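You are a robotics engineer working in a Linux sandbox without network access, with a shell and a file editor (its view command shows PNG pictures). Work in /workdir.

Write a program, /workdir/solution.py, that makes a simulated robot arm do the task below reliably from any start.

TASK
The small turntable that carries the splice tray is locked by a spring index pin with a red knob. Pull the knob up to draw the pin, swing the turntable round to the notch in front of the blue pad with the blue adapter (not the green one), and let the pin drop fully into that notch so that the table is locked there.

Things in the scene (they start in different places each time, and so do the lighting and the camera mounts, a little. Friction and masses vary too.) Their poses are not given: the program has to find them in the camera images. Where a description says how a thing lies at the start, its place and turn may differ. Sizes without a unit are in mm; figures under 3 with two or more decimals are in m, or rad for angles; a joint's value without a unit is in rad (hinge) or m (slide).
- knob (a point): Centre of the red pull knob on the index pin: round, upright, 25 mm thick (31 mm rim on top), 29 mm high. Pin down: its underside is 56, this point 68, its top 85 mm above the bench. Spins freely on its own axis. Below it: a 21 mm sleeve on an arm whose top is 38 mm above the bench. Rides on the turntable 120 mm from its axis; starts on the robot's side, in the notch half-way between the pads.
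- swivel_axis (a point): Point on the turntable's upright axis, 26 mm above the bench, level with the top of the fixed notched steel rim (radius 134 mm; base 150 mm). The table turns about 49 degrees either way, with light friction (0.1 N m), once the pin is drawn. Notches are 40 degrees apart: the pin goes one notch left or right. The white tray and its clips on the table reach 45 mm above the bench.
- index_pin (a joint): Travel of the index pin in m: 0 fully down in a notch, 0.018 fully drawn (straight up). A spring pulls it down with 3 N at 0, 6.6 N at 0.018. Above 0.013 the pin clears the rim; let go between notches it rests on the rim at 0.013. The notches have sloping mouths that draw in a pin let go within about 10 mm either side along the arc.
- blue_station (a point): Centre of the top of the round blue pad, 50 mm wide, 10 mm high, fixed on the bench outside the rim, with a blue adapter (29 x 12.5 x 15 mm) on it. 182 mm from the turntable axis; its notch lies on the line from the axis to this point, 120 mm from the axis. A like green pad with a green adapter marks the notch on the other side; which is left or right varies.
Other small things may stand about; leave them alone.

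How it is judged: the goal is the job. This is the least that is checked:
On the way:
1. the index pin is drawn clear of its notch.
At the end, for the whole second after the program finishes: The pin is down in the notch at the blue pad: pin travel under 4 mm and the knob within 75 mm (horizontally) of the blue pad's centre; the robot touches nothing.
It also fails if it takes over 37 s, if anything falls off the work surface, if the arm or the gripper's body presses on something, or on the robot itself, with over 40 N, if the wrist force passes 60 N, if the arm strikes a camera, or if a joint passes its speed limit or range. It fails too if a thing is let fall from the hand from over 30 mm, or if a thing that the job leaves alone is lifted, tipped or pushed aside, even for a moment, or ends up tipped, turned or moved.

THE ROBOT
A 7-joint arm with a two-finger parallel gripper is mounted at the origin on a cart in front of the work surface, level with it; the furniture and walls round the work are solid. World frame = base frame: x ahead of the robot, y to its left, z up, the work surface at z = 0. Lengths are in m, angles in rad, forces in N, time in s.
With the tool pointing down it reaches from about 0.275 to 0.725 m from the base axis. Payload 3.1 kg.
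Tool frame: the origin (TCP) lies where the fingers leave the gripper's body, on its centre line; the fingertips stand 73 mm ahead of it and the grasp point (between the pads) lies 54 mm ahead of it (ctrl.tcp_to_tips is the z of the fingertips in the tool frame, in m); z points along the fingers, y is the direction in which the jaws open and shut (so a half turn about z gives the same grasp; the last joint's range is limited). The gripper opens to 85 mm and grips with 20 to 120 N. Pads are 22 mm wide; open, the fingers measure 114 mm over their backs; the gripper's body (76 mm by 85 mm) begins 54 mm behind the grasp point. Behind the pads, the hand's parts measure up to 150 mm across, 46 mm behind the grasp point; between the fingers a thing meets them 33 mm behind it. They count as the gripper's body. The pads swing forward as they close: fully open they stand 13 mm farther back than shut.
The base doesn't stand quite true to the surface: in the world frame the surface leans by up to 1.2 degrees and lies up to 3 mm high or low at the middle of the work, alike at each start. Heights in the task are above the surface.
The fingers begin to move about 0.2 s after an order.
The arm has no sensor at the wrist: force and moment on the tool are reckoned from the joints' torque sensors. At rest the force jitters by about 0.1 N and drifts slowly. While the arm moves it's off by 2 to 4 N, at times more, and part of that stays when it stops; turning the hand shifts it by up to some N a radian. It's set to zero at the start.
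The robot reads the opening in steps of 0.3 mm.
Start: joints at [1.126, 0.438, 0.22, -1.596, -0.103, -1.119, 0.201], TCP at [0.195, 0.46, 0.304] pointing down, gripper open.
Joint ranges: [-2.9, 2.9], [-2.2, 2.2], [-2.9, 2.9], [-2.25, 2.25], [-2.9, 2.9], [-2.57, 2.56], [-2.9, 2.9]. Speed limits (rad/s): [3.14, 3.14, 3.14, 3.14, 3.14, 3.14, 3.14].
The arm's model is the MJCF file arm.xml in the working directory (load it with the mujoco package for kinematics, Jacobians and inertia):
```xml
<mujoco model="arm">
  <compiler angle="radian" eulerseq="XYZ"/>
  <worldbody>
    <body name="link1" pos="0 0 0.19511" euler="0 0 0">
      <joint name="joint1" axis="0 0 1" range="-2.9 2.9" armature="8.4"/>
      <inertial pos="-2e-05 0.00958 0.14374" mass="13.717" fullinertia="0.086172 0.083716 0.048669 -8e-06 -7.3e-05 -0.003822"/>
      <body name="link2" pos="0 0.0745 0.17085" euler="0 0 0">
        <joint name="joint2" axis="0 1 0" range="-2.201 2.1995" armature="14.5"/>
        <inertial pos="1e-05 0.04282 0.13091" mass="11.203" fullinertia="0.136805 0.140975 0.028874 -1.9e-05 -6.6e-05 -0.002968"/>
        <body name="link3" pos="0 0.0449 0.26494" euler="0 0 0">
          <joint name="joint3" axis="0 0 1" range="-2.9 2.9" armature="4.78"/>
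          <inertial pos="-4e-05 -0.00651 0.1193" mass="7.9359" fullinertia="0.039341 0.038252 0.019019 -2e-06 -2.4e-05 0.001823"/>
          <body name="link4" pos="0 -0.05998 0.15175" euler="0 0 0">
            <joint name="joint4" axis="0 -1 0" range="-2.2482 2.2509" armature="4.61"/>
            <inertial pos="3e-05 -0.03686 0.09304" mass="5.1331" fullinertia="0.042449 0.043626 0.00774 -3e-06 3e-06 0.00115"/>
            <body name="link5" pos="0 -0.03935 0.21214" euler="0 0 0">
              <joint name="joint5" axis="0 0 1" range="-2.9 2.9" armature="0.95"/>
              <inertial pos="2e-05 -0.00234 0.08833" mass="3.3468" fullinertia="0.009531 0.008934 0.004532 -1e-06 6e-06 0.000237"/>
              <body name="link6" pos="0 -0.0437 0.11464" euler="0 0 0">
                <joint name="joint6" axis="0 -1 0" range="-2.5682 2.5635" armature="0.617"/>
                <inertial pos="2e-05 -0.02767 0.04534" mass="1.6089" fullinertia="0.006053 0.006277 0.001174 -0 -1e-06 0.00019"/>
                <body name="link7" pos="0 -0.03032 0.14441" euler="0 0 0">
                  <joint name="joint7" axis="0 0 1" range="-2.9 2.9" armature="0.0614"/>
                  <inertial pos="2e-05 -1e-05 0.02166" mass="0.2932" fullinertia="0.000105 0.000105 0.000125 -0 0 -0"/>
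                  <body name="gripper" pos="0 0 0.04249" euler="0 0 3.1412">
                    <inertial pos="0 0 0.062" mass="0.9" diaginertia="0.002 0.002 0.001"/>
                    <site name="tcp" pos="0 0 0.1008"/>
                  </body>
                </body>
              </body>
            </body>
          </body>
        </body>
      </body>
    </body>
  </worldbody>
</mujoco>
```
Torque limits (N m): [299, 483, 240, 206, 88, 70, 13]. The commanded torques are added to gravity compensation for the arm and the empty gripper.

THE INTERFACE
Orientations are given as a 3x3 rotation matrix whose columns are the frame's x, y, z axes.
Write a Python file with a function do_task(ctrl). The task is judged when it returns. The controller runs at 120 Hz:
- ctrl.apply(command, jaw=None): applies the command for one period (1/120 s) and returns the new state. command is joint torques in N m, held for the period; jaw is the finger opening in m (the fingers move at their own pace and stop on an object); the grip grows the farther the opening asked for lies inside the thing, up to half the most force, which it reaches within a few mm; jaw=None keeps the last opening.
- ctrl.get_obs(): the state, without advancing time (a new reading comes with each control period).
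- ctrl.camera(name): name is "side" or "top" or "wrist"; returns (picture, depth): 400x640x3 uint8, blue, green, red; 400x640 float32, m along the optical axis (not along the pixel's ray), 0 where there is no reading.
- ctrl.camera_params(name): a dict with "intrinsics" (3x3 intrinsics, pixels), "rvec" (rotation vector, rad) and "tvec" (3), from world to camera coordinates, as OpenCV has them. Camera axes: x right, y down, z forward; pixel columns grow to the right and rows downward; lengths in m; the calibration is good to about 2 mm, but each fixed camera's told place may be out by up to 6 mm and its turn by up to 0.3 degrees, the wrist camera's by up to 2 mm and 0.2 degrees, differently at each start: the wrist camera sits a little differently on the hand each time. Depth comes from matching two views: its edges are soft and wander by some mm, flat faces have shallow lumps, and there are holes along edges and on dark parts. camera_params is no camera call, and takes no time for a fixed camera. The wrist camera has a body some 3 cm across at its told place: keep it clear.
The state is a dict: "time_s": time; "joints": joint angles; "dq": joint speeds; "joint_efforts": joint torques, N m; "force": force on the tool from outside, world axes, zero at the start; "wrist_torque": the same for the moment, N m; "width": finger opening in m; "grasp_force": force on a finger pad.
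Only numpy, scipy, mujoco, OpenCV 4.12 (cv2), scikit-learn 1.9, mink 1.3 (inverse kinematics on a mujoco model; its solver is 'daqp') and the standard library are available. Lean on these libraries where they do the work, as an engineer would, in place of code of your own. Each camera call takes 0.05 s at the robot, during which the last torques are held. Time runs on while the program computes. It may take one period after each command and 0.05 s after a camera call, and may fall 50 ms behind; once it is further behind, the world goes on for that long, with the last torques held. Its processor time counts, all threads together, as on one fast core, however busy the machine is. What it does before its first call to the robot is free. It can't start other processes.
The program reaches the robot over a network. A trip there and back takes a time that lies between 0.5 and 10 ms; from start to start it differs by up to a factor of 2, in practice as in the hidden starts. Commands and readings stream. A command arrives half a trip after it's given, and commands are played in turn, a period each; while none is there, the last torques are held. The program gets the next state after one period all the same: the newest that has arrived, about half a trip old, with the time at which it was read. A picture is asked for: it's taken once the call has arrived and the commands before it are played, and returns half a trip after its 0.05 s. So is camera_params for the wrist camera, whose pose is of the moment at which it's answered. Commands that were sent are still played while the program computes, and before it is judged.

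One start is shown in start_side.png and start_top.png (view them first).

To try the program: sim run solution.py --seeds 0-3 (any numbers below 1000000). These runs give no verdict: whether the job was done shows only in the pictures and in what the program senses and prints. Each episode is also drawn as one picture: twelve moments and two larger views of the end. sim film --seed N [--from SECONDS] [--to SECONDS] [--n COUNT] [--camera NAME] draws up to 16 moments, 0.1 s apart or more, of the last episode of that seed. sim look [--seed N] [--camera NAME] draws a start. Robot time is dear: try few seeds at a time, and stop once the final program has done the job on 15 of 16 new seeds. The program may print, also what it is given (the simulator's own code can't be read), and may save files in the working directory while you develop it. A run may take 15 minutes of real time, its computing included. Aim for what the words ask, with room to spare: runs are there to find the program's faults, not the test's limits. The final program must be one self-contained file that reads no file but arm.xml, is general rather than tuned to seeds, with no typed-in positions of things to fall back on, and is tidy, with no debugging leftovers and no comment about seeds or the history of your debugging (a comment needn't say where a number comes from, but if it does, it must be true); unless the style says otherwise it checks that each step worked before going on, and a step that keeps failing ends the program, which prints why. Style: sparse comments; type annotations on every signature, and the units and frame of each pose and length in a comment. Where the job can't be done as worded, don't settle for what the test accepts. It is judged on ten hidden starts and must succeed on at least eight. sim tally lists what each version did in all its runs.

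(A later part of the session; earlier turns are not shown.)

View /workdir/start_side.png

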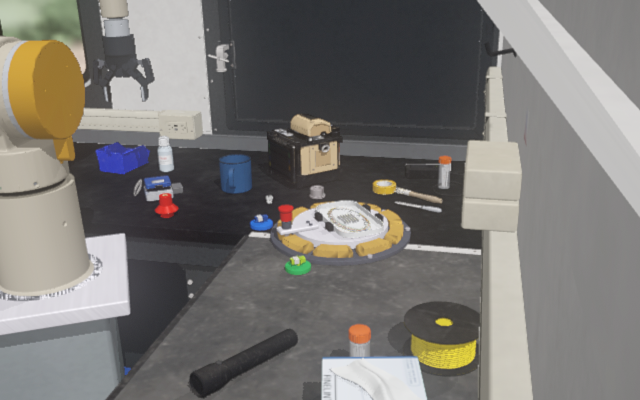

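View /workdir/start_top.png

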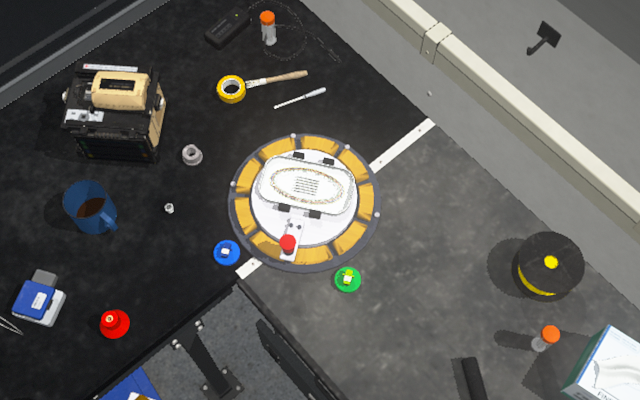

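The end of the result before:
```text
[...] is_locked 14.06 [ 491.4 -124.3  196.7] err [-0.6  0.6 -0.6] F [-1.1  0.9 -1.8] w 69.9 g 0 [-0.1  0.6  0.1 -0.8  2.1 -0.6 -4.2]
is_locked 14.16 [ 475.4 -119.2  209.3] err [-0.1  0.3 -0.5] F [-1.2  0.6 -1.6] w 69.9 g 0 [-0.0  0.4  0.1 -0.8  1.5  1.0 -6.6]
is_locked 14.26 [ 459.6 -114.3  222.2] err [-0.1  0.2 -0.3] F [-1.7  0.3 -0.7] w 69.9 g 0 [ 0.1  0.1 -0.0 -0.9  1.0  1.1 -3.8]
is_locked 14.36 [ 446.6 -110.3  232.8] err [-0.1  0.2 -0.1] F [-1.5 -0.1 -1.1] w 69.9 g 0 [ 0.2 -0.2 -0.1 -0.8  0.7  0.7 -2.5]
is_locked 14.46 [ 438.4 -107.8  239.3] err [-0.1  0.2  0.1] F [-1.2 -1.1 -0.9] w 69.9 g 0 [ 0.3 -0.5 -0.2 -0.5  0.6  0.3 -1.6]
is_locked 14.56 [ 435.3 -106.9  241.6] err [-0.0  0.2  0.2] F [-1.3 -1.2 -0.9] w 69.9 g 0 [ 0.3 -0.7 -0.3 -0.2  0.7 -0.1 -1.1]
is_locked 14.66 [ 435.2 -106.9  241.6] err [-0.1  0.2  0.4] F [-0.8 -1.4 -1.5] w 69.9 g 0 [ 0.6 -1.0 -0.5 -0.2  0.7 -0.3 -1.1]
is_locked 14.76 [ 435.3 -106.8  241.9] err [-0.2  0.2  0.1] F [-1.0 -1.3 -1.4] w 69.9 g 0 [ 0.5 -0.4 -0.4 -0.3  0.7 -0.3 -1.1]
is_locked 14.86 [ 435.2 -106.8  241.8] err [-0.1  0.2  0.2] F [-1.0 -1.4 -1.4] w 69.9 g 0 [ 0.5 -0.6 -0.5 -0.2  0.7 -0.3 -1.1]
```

View /workdir/pics/film_8_0.png

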